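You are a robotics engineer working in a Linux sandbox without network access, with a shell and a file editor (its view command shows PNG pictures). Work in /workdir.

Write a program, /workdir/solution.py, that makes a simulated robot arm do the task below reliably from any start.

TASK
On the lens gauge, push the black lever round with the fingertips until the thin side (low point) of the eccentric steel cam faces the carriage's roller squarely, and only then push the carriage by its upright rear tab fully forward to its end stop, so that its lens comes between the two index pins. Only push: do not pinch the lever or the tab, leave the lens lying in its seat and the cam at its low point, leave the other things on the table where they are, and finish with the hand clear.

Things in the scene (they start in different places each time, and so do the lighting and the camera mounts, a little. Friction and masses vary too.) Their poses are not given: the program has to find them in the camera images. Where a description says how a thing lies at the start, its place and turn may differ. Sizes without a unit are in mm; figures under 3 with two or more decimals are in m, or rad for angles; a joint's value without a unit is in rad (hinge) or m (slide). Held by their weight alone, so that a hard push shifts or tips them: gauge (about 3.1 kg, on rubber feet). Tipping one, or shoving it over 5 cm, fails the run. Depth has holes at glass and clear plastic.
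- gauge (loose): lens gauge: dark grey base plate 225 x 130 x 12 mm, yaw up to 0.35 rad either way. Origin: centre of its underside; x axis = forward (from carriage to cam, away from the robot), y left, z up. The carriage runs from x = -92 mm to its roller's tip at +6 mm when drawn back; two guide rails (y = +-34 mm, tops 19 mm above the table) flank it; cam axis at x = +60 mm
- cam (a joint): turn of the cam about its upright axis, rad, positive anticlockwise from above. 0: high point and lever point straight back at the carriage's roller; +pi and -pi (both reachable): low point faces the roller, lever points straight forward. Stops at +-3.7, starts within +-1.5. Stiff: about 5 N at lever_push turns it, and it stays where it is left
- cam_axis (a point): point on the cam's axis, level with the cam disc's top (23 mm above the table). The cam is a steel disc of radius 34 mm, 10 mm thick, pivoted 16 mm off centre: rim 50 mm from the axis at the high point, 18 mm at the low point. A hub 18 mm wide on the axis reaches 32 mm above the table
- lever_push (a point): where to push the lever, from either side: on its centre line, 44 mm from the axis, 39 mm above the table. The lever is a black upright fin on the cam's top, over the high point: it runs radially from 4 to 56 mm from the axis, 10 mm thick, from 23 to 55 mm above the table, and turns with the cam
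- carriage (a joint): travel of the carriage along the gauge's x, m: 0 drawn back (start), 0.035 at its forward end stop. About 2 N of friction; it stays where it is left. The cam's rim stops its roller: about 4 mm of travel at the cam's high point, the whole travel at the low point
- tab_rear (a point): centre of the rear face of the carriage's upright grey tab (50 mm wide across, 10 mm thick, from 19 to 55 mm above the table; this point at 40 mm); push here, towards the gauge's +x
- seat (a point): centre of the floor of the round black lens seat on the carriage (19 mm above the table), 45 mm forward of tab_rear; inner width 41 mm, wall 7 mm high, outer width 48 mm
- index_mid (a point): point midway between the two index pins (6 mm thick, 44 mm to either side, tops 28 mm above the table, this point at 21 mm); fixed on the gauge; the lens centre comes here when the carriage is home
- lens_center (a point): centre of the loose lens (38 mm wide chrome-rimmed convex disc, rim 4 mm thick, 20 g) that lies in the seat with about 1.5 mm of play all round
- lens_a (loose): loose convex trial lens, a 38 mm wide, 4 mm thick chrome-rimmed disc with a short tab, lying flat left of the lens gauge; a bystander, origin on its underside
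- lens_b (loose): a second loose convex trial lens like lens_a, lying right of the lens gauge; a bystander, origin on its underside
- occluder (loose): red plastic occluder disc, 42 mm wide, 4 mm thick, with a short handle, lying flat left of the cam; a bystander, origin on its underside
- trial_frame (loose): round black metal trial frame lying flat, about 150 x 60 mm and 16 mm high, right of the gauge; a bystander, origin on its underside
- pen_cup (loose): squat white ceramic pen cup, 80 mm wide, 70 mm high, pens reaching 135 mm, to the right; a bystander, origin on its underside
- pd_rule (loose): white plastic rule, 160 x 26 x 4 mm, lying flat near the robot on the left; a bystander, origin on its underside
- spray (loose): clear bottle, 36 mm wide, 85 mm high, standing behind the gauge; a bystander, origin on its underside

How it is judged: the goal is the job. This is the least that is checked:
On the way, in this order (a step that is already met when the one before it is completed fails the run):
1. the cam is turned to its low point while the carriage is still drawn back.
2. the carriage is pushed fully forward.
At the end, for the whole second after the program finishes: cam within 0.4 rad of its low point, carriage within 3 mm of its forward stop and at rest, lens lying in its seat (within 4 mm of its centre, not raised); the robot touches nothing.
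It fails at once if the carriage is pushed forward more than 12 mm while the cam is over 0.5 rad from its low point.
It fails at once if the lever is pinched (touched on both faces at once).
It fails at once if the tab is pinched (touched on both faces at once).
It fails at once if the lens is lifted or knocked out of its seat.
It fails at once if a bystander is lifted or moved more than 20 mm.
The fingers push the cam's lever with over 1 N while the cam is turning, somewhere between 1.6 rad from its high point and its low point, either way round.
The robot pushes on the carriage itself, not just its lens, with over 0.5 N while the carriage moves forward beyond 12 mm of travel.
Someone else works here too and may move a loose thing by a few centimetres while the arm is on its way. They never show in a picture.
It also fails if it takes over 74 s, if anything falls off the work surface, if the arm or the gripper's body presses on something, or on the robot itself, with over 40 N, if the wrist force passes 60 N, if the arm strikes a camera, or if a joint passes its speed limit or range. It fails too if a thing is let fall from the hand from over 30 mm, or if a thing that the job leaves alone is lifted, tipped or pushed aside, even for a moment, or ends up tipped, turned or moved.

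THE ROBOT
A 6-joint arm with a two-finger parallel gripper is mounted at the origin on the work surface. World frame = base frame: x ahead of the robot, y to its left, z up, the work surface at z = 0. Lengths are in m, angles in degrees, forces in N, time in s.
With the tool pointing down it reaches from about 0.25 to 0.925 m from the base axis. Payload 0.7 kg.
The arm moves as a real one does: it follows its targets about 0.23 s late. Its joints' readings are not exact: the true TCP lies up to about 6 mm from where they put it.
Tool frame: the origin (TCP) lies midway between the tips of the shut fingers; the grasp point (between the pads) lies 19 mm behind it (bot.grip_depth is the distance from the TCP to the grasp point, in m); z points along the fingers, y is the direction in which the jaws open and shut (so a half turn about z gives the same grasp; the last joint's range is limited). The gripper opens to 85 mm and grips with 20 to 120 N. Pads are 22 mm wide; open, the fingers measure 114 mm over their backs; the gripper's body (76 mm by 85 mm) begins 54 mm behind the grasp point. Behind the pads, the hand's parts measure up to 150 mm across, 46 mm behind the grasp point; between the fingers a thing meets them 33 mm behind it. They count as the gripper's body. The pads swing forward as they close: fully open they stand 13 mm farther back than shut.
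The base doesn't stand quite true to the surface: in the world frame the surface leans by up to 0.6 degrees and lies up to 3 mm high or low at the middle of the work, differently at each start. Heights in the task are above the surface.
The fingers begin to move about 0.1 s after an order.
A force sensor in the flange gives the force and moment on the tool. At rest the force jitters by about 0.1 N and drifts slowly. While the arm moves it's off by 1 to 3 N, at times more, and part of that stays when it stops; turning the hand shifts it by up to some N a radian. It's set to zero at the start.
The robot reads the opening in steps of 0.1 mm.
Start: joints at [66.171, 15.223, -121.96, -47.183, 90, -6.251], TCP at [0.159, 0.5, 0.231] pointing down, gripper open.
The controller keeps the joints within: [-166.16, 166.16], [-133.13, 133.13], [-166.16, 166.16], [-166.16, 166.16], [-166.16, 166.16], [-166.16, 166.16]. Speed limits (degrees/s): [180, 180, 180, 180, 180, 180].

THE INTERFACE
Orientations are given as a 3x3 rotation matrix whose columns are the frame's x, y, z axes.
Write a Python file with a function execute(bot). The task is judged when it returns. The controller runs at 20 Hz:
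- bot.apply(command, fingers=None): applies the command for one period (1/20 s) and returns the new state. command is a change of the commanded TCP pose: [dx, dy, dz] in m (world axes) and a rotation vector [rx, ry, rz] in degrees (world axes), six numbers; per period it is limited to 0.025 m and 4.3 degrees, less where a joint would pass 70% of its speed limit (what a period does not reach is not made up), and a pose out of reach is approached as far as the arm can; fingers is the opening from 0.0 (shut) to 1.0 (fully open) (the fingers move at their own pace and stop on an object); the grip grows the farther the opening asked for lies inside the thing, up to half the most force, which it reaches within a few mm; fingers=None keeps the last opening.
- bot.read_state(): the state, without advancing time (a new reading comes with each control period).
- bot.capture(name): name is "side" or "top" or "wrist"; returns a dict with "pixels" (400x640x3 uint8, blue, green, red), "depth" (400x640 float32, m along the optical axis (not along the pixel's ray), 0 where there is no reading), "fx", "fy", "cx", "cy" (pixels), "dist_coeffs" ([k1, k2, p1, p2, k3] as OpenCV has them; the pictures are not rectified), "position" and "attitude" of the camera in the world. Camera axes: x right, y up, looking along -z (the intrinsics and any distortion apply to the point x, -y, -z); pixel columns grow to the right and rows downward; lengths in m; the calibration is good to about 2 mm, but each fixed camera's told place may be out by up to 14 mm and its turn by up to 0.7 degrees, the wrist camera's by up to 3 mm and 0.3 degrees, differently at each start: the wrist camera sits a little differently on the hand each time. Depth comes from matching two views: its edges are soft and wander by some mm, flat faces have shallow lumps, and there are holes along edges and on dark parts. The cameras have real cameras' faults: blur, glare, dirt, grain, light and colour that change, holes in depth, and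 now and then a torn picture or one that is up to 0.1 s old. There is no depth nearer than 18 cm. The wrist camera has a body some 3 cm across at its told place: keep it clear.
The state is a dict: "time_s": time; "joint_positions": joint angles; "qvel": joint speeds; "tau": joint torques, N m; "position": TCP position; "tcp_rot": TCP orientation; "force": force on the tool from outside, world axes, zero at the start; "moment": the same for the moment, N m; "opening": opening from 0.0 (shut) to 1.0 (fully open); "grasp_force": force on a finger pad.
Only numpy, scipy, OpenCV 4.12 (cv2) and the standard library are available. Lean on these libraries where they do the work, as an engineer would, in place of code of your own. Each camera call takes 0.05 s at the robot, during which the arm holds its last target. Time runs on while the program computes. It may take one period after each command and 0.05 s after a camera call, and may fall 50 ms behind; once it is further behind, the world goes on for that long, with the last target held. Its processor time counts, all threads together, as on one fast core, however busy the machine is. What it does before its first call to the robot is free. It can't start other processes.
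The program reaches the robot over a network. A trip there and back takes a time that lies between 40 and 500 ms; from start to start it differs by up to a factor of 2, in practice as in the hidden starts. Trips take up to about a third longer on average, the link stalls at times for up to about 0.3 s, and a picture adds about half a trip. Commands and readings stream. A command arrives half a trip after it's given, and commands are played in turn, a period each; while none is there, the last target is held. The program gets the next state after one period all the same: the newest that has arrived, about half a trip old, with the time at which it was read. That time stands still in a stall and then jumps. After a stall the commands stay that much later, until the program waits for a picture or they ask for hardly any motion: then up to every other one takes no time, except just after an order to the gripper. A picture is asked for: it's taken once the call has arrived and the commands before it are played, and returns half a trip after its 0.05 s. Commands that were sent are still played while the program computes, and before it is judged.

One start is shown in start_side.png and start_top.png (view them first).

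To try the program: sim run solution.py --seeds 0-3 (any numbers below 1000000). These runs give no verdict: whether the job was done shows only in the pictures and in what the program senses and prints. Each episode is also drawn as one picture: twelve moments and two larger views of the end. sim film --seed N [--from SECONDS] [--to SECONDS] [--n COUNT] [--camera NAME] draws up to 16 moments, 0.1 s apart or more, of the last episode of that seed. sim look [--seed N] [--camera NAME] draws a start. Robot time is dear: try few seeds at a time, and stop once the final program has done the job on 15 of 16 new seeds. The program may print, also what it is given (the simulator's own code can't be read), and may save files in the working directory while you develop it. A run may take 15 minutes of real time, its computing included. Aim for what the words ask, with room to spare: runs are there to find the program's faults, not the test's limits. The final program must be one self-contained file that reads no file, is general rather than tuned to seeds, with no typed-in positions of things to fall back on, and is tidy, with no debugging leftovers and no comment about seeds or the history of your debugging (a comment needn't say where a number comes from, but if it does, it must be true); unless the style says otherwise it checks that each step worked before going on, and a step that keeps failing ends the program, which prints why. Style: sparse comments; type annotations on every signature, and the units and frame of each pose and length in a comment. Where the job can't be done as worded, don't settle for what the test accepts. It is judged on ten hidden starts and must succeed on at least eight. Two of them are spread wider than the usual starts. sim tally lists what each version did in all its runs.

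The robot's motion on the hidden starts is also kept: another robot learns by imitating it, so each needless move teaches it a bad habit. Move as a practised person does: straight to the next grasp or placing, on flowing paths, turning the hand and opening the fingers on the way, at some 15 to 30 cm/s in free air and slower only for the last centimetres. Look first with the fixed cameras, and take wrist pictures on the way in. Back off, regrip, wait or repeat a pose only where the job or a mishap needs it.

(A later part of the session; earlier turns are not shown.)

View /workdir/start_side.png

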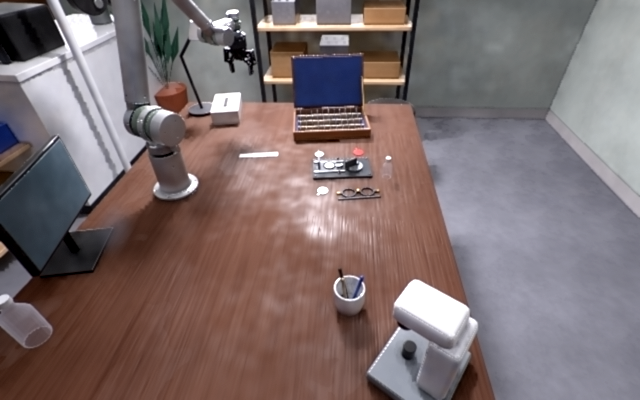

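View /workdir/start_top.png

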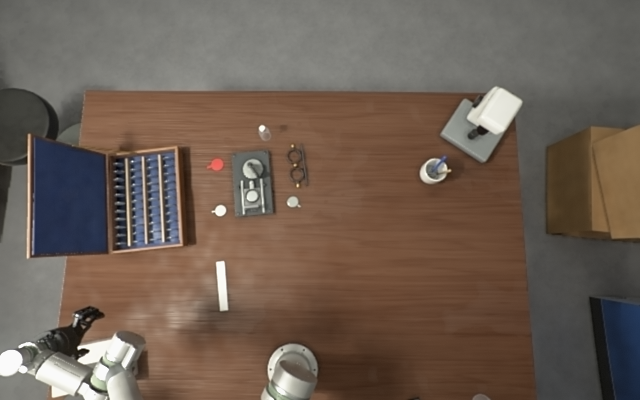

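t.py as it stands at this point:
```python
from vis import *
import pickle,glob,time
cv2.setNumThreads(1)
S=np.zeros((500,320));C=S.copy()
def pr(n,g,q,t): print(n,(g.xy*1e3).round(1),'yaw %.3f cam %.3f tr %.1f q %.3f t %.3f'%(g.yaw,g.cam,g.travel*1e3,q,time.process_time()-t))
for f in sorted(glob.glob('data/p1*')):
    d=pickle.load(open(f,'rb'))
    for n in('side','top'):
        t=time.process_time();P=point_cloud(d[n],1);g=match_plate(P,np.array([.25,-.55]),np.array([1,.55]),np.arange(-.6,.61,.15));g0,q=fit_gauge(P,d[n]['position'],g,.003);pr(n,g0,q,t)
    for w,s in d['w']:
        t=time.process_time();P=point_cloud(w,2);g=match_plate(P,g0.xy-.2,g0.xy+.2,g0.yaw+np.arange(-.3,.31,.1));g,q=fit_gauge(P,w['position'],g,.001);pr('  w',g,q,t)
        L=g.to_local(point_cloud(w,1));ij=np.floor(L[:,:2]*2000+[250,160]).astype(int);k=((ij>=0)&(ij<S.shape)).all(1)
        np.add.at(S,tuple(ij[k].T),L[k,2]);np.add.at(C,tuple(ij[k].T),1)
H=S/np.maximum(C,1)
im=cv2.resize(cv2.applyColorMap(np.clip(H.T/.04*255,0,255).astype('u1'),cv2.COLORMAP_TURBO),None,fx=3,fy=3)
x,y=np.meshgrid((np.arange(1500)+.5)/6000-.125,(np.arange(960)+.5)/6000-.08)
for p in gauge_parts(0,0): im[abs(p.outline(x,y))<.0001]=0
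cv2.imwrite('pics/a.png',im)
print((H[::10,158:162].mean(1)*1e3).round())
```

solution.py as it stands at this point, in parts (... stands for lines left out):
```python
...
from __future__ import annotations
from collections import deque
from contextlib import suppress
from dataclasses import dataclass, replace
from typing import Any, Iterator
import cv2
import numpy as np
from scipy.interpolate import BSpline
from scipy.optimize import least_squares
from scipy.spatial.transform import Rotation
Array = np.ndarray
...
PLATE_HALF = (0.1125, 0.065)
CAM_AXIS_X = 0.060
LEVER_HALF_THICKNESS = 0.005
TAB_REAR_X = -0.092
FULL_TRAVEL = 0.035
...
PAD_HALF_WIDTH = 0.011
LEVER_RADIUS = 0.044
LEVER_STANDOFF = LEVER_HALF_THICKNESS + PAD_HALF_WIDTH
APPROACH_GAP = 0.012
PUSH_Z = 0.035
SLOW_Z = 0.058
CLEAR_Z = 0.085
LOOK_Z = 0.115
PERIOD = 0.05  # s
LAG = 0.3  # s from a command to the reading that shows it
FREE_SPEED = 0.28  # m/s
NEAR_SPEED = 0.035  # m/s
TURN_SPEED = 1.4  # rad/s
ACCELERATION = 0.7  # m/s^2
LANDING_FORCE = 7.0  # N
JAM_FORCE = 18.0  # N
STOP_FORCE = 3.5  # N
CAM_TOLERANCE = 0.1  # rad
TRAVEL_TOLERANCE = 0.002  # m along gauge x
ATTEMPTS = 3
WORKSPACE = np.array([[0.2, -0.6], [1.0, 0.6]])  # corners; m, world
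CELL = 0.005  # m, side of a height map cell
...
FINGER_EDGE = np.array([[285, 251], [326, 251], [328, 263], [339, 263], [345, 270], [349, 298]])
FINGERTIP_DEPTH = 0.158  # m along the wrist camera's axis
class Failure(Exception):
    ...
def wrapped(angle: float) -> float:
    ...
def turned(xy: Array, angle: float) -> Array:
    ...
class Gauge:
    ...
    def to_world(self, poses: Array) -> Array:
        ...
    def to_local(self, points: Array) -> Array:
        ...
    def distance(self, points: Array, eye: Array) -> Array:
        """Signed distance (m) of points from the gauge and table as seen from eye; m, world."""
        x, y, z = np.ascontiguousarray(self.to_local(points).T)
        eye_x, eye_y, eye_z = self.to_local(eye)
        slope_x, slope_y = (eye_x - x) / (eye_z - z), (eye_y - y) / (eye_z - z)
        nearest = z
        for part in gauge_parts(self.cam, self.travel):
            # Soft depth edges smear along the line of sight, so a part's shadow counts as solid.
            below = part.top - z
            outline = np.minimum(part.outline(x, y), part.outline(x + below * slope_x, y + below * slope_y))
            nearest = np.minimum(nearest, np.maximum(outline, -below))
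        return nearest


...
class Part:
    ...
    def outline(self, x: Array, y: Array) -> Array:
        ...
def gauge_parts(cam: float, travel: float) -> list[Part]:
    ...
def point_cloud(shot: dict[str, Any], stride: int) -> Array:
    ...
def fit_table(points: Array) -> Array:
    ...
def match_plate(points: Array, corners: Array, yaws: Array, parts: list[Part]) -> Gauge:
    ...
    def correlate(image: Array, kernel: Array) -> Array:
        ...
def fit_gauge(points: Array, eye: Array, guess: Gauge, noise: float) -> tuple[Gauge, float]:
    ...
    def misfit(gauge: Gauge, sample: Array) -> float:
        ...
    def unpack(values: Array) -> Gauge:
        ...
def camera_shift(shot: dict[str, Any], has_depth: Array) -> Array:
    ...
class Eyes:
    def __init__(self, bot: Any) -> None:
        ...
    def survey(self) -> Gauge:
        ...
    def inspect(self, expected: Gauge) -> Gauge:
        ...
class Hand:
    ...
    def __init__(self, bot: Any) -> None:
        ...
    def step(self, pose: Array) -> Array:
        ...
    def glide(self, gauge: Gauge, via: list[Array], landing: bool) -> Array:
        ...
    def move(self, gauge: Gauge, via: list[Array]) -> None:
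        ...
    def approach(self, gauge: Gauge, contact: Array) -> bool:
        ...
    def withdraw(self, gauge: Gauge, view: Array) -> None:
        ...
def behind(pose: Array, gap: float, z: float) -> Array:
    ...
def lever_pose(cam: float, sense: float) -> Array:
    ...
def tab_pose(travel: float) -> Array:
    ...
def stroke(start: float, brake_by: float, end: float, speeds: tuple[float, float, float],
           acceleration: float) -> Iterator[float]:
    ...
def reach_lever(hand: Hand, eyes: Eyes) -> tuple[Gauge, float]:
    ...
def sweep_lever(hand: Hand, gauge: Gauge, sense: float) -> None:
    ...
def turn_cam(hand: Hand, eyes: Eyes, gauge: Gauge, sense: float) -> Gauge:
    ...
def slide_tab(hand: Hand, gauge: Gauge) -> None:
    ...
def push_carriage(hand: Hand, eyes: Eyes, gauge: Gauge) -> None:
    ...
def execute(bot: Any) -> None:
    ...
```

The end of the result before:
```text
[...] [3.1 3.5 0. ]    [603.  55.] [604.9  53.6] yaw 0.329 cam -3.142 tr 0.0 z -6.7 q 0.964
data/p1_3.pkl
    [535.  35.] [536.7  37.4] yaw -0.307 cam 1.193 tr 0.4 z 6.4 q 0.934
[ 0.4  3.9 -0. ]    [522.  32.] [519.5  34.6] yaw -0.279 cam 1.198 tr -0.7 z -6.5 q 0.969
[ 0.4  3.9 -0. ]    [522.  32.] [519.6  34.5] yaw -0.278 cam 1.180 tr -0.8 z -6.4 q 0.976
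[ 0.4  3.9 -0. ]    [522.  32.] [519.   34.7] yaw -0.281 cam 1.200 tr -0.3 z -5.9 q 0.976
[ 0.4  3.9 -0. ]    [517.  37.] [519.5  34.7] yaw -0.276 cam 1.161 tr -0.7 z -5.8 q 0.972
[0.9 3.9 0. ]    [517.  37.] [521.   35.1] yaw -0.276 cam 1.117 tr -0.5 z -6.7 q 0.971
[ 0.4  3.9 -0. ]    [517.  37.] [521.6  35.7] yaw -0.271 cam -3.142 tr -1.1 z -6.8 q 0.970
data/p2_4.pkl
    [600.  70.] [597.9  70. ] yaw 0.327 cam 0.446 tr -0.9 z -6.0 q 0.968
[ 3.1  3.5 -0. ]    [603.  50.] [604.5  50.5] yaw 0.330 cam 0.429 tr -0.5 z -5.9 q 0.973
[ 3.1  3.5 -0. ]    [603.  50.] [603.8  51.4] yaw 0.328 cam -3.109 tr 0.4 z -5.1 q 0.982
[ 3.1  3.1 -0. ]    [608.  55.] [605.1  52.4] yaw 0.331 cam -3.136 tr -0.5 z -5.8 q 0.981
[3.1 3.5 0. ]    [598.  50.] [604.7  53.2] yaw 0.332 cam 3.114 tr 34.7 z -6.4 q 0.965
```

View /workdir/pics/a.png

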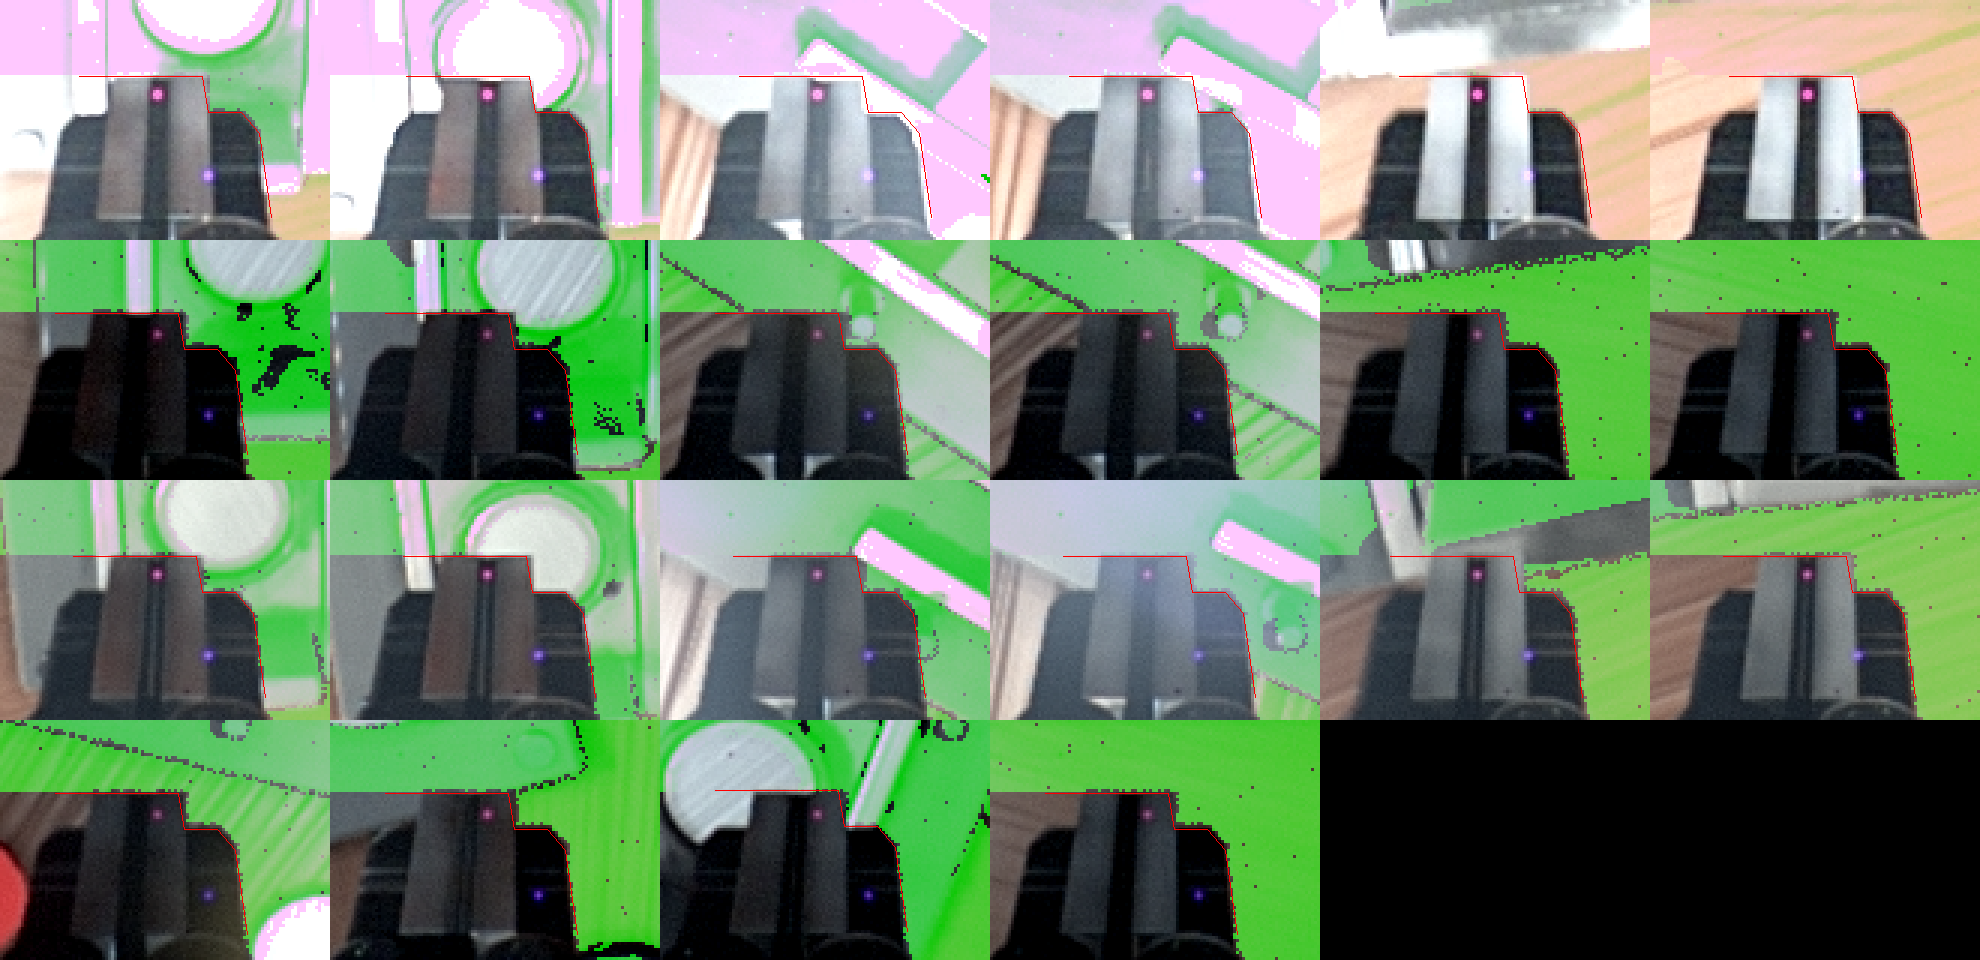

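```bash
cd /workdir; python3 - <<'E'
s=open('solution.py').read()
s=s.replace("""            outline = np.minimum(part.outline(x, y), part.outline(x + below * slope_x, y + below * slope_y))
""","""            rise = np.linspace(0, 1, 5 if part.top > 0.05 else 2)[:, None] * below
            outline = part.outline(x + rise * slope_x, y + rise * slope_y).min(axis=0)
""")
open('solution.py','w').write(s)
E
cat > wrap.txt <<'E'

import pickle,os,time
_ex=execute;_fg=fit_gauge
def fit_gauge(P,e,g0,n):
    g,q=_fg(P,e,g0,n);print('  fit',(g.xy*1e3).round(1),'yaw %.3f cam %.3f tr %.1f q %.3f'%(g.yaw,g.cam,g.travel*1e3,q));_D['g']=(g.xy,g.yaw,g.table);return g,q
_D={'log':[],'shots':[]}
class _B:
    def __init__(s,b): s.b=b;s.p=b.read_state()['position'].copy()
    def read_state(s): return s.b.read_state()
    def capture(s,n): w=s.b.capture(n);_D['shots'].append((n,w));return w
    def apply(s,c,fingers=None):
        st=s.b.apply(c,fingers);s.p=s.p+c[:3];_D['log'].append((c,s.p,st,_D['g']));return st
def execute(bot):
    try:_ex(_B(bot))
    finally:
        n='/workdir/data/r_%d_%d.pkl'%tuple(_D['log'][0][3][0]*1e3);print(n);pickle.dump(_D,open(n,'wb'))
E
cat > plot.py <<'E'
import sys,pickle
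from solution import *
rows=[]
for f in sys.argv[1:]:
    L=pickle.load(open(f,'rb'))['log'];t=np.array([l[2]['time_s'] for l in L]);P=np.array([l[2]['position'] for l in L]);F=np.array([l[2]['force']@l[2]['tcp_rot'] for l in L])
    im=np.full((330,1800,3),255,'u1');k=1150/t[-1]
    def pl(x,y,c):cv2.polylines(im,[np.int32(np.c_[x,y])],False,c,1,cv2.LINE_AA)
    for v in(-20,-10,0,10):pl([0,1150],[120-5*v]*2,(210,)*3)
    for s in range(int(t[-1])+1):pl([s*k]*2,[0,330],(230,)*3);cv2.putText(im,str(s),(int(s*k),12),0,.4,0)
    for i,c in enumerate([(0,0,255),(0,160,0),(255,0,0)]):pl(t*k,120-5*F[:,i],c)
    pl(t[1:-1]*k,325-350*np.linalg.norm(P[2:]-P[:-2],axis=1)/np.maximum(t[2:]-t[:-2],.02),(0,0,0))
    g=Gauge(*L[-1][3]);Q=g.to_local(P);C=g.to_local(np.array([l[1] for l in L]))
    for A,c in((C,(180,180,255)),(Q,(0,0,0))):pl(1450+A[:,0]*1500,90-A[:,1]*1500,c);pl(1450+A[:,0]*1500,370-A[:,2]*1500,c)
    rows.append(im);J=np.array([l[2]['joint_positions'] for l in L]);c=np.array([l[0] for l in L])
    print(f,'j6',J[:,5].min().round(),J[:,5].max().round(),'maxrot',np.linalg.norm(c[:,3:],axis=1).max().round(2))
    G=[(Gauge(*l[3]).to_local(l[2]['position']),Gauge(*l[3]).to_local(l[1])) for l in L[-50:]];print('  stop vs expected meas/cmd',(np.max(G,axis=0)[:,0]*1e3+68).round(1))
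cv2.imwrite('pics/a.png',np.vstack(rows))
E
cat solution.py wrap.txt > dev.py; sim run dev.py --seeds 2-5; python3 plot.py $(ls -tr data/r_*)
```

View /workdir/pics/a.png

```text
seed 2: ran (15.07 s, 0.29 s of it while the program computed)
  peaks (forces smoothed over 0.04 s; joint_speed as a share of its limit): {'wrist_N': 12.0, 'joint_speed': 0.45}
  printed:
      fit [536.8  37.4] yaw -0.307 cam 1.194 tr 0.3 q 0.934
      fit [519.5  34.9] yaw -0.270 cam 1.176 tr -0.8 q 0.979
      fit [521.1  35.3] yaw -0.274 cam -3.136 tr -1.4 q 0.979
    Cam 0.005 rad from its low point.
      fit [520.9  35.1] yaw -0.272 cam -3.035 tr 34.3 q 0.968
    Carriage at 34.3 of 35 mm.
    /workdir/data/r_536_37.pkl
seed 3: ran (15.01 s, 0.23 s of it while the program computed)
  peaks (forces smoothed over 0.04 s; joint_speed as a share of its limit): {'wrist_N': 11.91, 'joint_speed': 0.43}
  printed:
      fit [ 519.9 -173.2] yaw 0.069 cam 1.013 tr -1.0 q 0.972
      fit [ 518.5 -162.9] yaw 0.074 cam 0.971 tr -0.4 q 0.981
      fit [ 518.2 -161. ] yaw 0.076 cam -3.130 tr 0.2 q 0.979
    Cam 0.012 rad from its low point.
      fit [ 519.6 -160.7] yaw 0.076 cam 3.073 tr 34.2 q 0.968
    Carriage at 34.2 of 35 mm.
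    /workdir/data/r_519_-173.pkl
seed 4: ran (20.59 s, 0.3 s of it while the program computed)
  peaks (forces smoothed over 0.04 s; joint_speed as a share of its limit): {'wrist_N': 11.88, 'joint_speed': 0.47}
  printed:
      fit [496.2 118.4] yaw -0.312 cam 0.769 tr -0.1 q 0.973
      fit [497.3 114.8] yaw -0.275 cam 0.577 tr -0.2 q 0.977
      fit [497.8 114.3] yaw -0.274 cam -3.031 tr 0.1 q 0.980
    Cam 0.111 rad from its low point.
      fit [497.  114.7] yaw -0.273 cam 3.118 tr 0.1 q 0.978
    Cam 0.024 rad from its low point.
      fit [497.9 115. ] yaw -0.280 cam 3.100 tr 34.7 q 0.967
    Carriage at 34.7 of 35 mm.
    /workdir/data/r_496_118.pkl
seed 5: ran (15.69 s, 0.26 s of it while the program computed)
  peaks (forces smoothed over 0.04 s; joint_speed as a share of its limit): {'wrist_N': 14.23, 'joint_speed': 0.46}
  printed:
      fit [563.  94.] yaw -0.173 cam -0.180 tr 0.1 q 0.970
      fit [559.   95.7] yaw -0.137 cam -0.147 tr 0.9 q 0.977
      fit [559.   93.5] yaw -0.138 cam -3.106 tr 0.5 q 0.976
    Cam 0.036 rad from its low point.
      fit [560.6  95. ] yaw -0.130 cam -2.982 tr 34.6 q 0.964
    Carriage at 34.6 of 35 mm.
    /workdir/data/r_563_93.pkl
seed 2 drawn, picture: /workdir/pics/film_10_2.png
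seed 3 drawn, picture: /workdir/pics/film_10_3.png
seed 4 drawn, picture: /workdir/pics/film_10_4.png
seed 5 drawn, picture: /workdir/pics/film_10_5.png
4 run
data/r_536_37.pkl j6 -88.0 33.0 maxrot 4.01
  stop vs expected meas/cmd [-0.7  1.3]
data/r_519_-173.pkl j6 -119.0 6.0 maxrot 4.01
  stop vs expected meas/cmd [-0.7  1.1]
data/r_563_93.pkl j6 -72.0 109.0 maxrot 4.01
  stop vs expected meas/cmd [0.6 2.3]
data/r_496_118.pkl j6 -80.0 114.0 maxrot 4.01
  stop vs expected meas/cmd [1.2 3.2]
```

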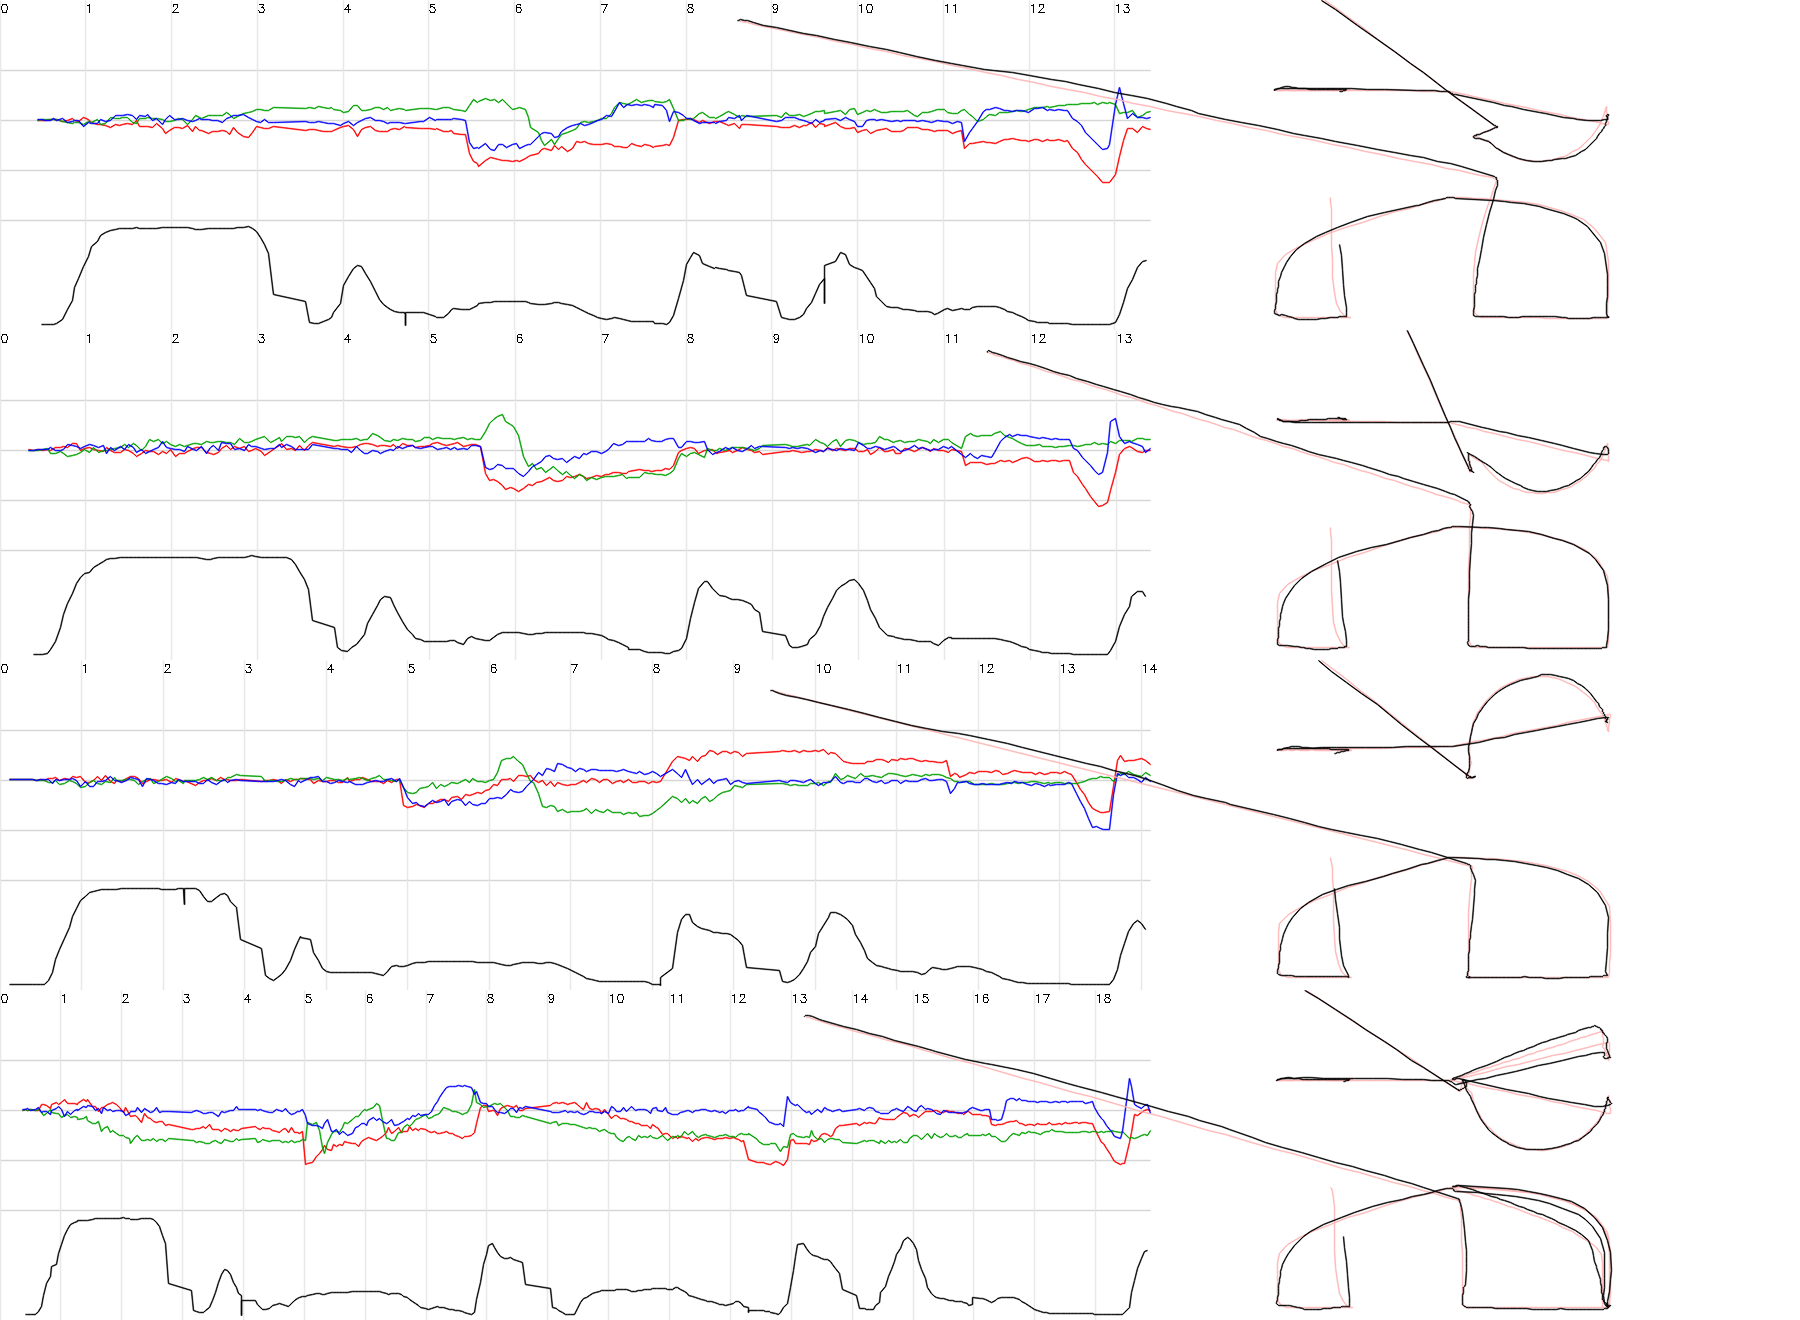

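```bash
cd /workdir; cat > end.py <<'E'
import sys,pickle
from solution import *
ims=[]
for f in sys.argv[1:]:
    D=pickle.load(open(f,'rb'));L=D['log'];print(f,[ (w['attitude'].T@camera_shift(w,w['depth']>0)*1e3).round(1) for n,w in D['shots'] if n=='wrist'])
    gs=[L[0][3]]
    for l in L:
        if l[3][1]!=gs[-1][1]: gs.append(l[3])
    g=Gauge(*gs[1]);M=[l for l in L if l[3][1]==g.yaw]
    yw=np.array([np.arctan2(*l[2]['tcp_rot'][1::-1,0])-g.yaw for l in M]);se=np.sign(yw[-1]);i=np.argmax(se*yw)
    def left(p):x,y,_=g.to_local(p);return np.arctan2(-se*y,x-.06)-np.arctan2(16,44),np.hypot(x-.06,y)*1e3,-se*y*1e3
    for j in range(i-18,i+5,2):
        l=M[j];print('  %.2f cmd %.3f meas %.3f r %.1f y %.1f yawleft %.3f'%(l[2]['time_s'],left(l[1])[0],*left(l[2]['position']),np.pi/2-se*yw[j]),(l[2]['force']@l[2]['tcp_rot']).round(1))
    ims.append(np.hstack([w['pixels'] for n,w in D['shots'] if n=='wrist'][:3]))
cv2.imwrite('pics/b.png',np.vstack(ims))
E
python3 end.py data/r_*
```

View /workdir/pics/b.png

```text
data/r_496_118.pkl [array([0.9, 0.4, 0. ]), array([ 0.9,  0.4, -0. ]), array([ 0.9,  0.4, -0. ]), array([ 0.9,  0.4, -0. ])]
  7.03 cmd -0.084 meas 0.129 r 47.6 y 21.9 yawleft 0.032 [-4.3 -1.7 -0.9]
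  7.14 cmd -0.102 meas 0.084 r 47.4 y 19.9 yawleft 0.002 [-4.4 -1.1  0.8]
  7.22 cmd -0.120 meas 0.044 r 47.1 y 18.0 yawleft -0.017 [-4.7 -0.7  2.5]
  7.34 cmd -0.055 meas -0.006 r 46.7 y 15.7 yawleft -0.042 [-4.3  0.3  4.4]
  7.43 cmd 0.045 meas -0.039 r 46.5 y 14.2 yawleft -0.060 [-4.8 -0.3  4.7]
  7.53 cmd 0.092 meas -0.068 r 46.5 y 12.9 yawleft -0.079 [-5.2 -0.5  4.9]
  7.63 cmd 0.108 meas -0.091 r 46.5 y 11.9 yawleft -0.097 [-5.4 -0.6  5. ]
  7.74 cmd 0.213 meas -0.097 r 46.6 y 11.6 yawleft -0.111 [-5.1  1.1  4.4]
  7.83 cmd 0.459 meas -0.093 r 46.2 y 11.7 yawleft -0.120 [-2.7  1.6  3.7]
  7.94 cmd 1.216 meas -0.060 r 47.9 y 13.6 yawleft -0.125 [0.8 0.5 1.2]
  8.03 cmd 2.228 meas -0.026 r 49.7 y 15.7 yawleft -0.121 [-0.3  0.7  0.7]
  8.12 cmd 2.586 meas 0.007 r 47.9 y 16.7 yawleft -0.071 [-0.1  1.4  0.2]
data/r_519_-173.pkl [array([0.9, 2.6, 0. ]), array([0.9, 2.6, 0. ]), array([ 0.9,  2.6, -0. ])]
  7.20 cmd -0.008 meas 0.172 r 45.3 y 22.5 yawleft 0.134 [-4.6 -5.2  0.9]
  7.29 cmd -0.026 meas 0.114 r 45.4 y 20.3 yawleft 0.078 [-4.7 -5.7  1.6]
  7.32 cmd -0.044 meas 0.102 r 45.4 y 19.8 yawleft 0.066 [-4.3 -5.6  1.7]
  7.50 cmd -0.062 meas 0.043 r 45.5 y 17.3 yawleft 0.007 [-4.1 -4.5  1.7]
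  7.58 cmd -0.001 meas 0.027 r 45.5 y 16.7 yawleft -0.008 [-4.4 -4.8  1.8]
  7.70 cmd 0.098 meas 0.008 r 45.5 y 15.9 yawleft -0.028 [-4.  -4.9  1.7]
  7.80 cmd 0.147 meas -0.004 r 45.6 y 15.4 yawleft -0.043 [-3.9 -4.8  2.3]
  7.90 cmd 0.161 meas -0.007 r 46.4 y 15.6 yawleft -0.054 [-0.6 -1.6  0.4]
  7.99 cmd 0.266 meas -0.011 r 47.1 y 15.6 yawleft -0.062 [ 0.3 -1.3  1.7]
  8.09 cmd 0.516 meas 0.019 r 48.4 y 17.4 yawleft -0.066 [ 0.3 -0.4  1.5]
  8.20 cmd 1.220 meas 0.070 r 49.7 y 20.2 yawleft -0.049 [-0.1 -1.5  1.7]
  8.29 cmd 2.183 meas 0.115 r 47.2 y 21.1 yawleft 0.012 [ 0.1 -0.1 -0.9]
data/r_536_37.pkl [array([ 0.4,  3.9, -0. ]), array([0.4, 3.9, 0. ]), array([ 0.4,  3.9, -0. ])]
  7.08 cmd -0.071 meas 0.131 r 50.4 y 23.3 yawleft 0.036 [-4.7  0.3  0.8]
  7.17 cmd -0.089 meas 0.096 r 50.2 y 21.6 yawleft 0.010 [-5.3  2.5  1.7]
  7.27 cmd -0.107 meas 0.057 r 49.9 y 19.7 yawleft -0.013 [-5.4  3.3  2.5]
  7.36 cmd -0.099 meas 0.035 r 49.8 y 18.6 yawleft -0.031 [-4.7  3.5  2.9]
  7.47 cmd 0.005 meas 0.013 r 49.7 y 17.6 yawleft -0.053 [-5.3  3.5  2.8]
  7.58 cmd 0.078 meas -0.005 r 49.7 y 16.8 yawleft -0.072 [-5.2  4.   2.9]
  7.63 cmd 0.102 meas -0.015 r 49.7 y 16.3 yawleft -0.082 [-5.2  3.8  3.1]
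  7.77 cmd 0.154 meas -0.023 r 49.7 y 15.9 yawleft -0.100 [-5.   3.8  2. ]
  7.86 cmd 0.311 meas -0.017 r 49.1 y 16.0 yawleft -0.110 [-3.5  2.2  1.6]
  7.97 cmd 0.736 meas 0.013 r 48.9 y 17.3 yawleft -0.116 [ 0.  -0.1  0.9]
  8.05 cmd 1.812 meas 0.034 r 50.1 y 18.7 yawleft -0.115 [0.4 0.1 0.3]
  8.15 cmd 2.453 meas 0.060 r 48.5 y 19.3 yawleft -0.066 [-0.6  1.3 -0.6]
data/r_563_93.pkl [array([-0. , -0.4, -0. ]), array([ 0. , -0.4,  0. ]), array([ 0. , -0.4, -0. ])]
  7.41 cmd -0.082 meas 0.105 r 48.2 y 21.1 yawleft -0.003 [ 0.1 -6.6  1.8]
  7.51 cmd -0.100 meas 0.085 r 48.1 y 20.2 yawleft -0.024 [-0.6 -6.5  1.8]
  7.61 cmd -0.118 meas 0.066 r 48.1 y 19.4 yawleft -0.043 [-0.1 -6.4  1.9]
  7.71 cmd -0.136 meas 0.048 r 48.0 y 18.6 yawleft -0.061 [ 0.1 -6.5  1.8]
  7.81 cmd -0.075 meas 0.030 r 48.0 y 17.7 yawleft -0.079 [-0.6 -6.5  1.3]
  7.91 cmd 0.024 meas 0.011 r 47.9 y 16.9 yawleft -0.097 [-0.2 -7.1  1. ]
  8.00 cmd 0.073 meas -0.002 r 47.9 y 16.3 yawleft -0.112 [-0.3 -6.6  1.7]
  8.10 cmd 0.086 meas -0.003 r 48.1 y 16.3 yawleft -0.123 [-0.3 -5.4  0.8]
  8.10 cmd 0.171 meas -0.003 r 48.1 y 16.3 yawleft -0.123 [-0.3 -5.4  0.8]
  8.31 cmd 0.364 meas 0.022 r 47.6 y 17.3 yawleft -0.136 [ 4.7 -3.7  1.3]
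  8.41 cmd 0.926 meas 0.046 r 49.3 y 19.0 yawleft -0.125 [ 4.3 -3.7  2. ]
  8.50 cmd 2.029 meas 0.066 r 48.1 y 19.4 yawleft -0.071 [ 4.7 -4.1 -0.8]
```

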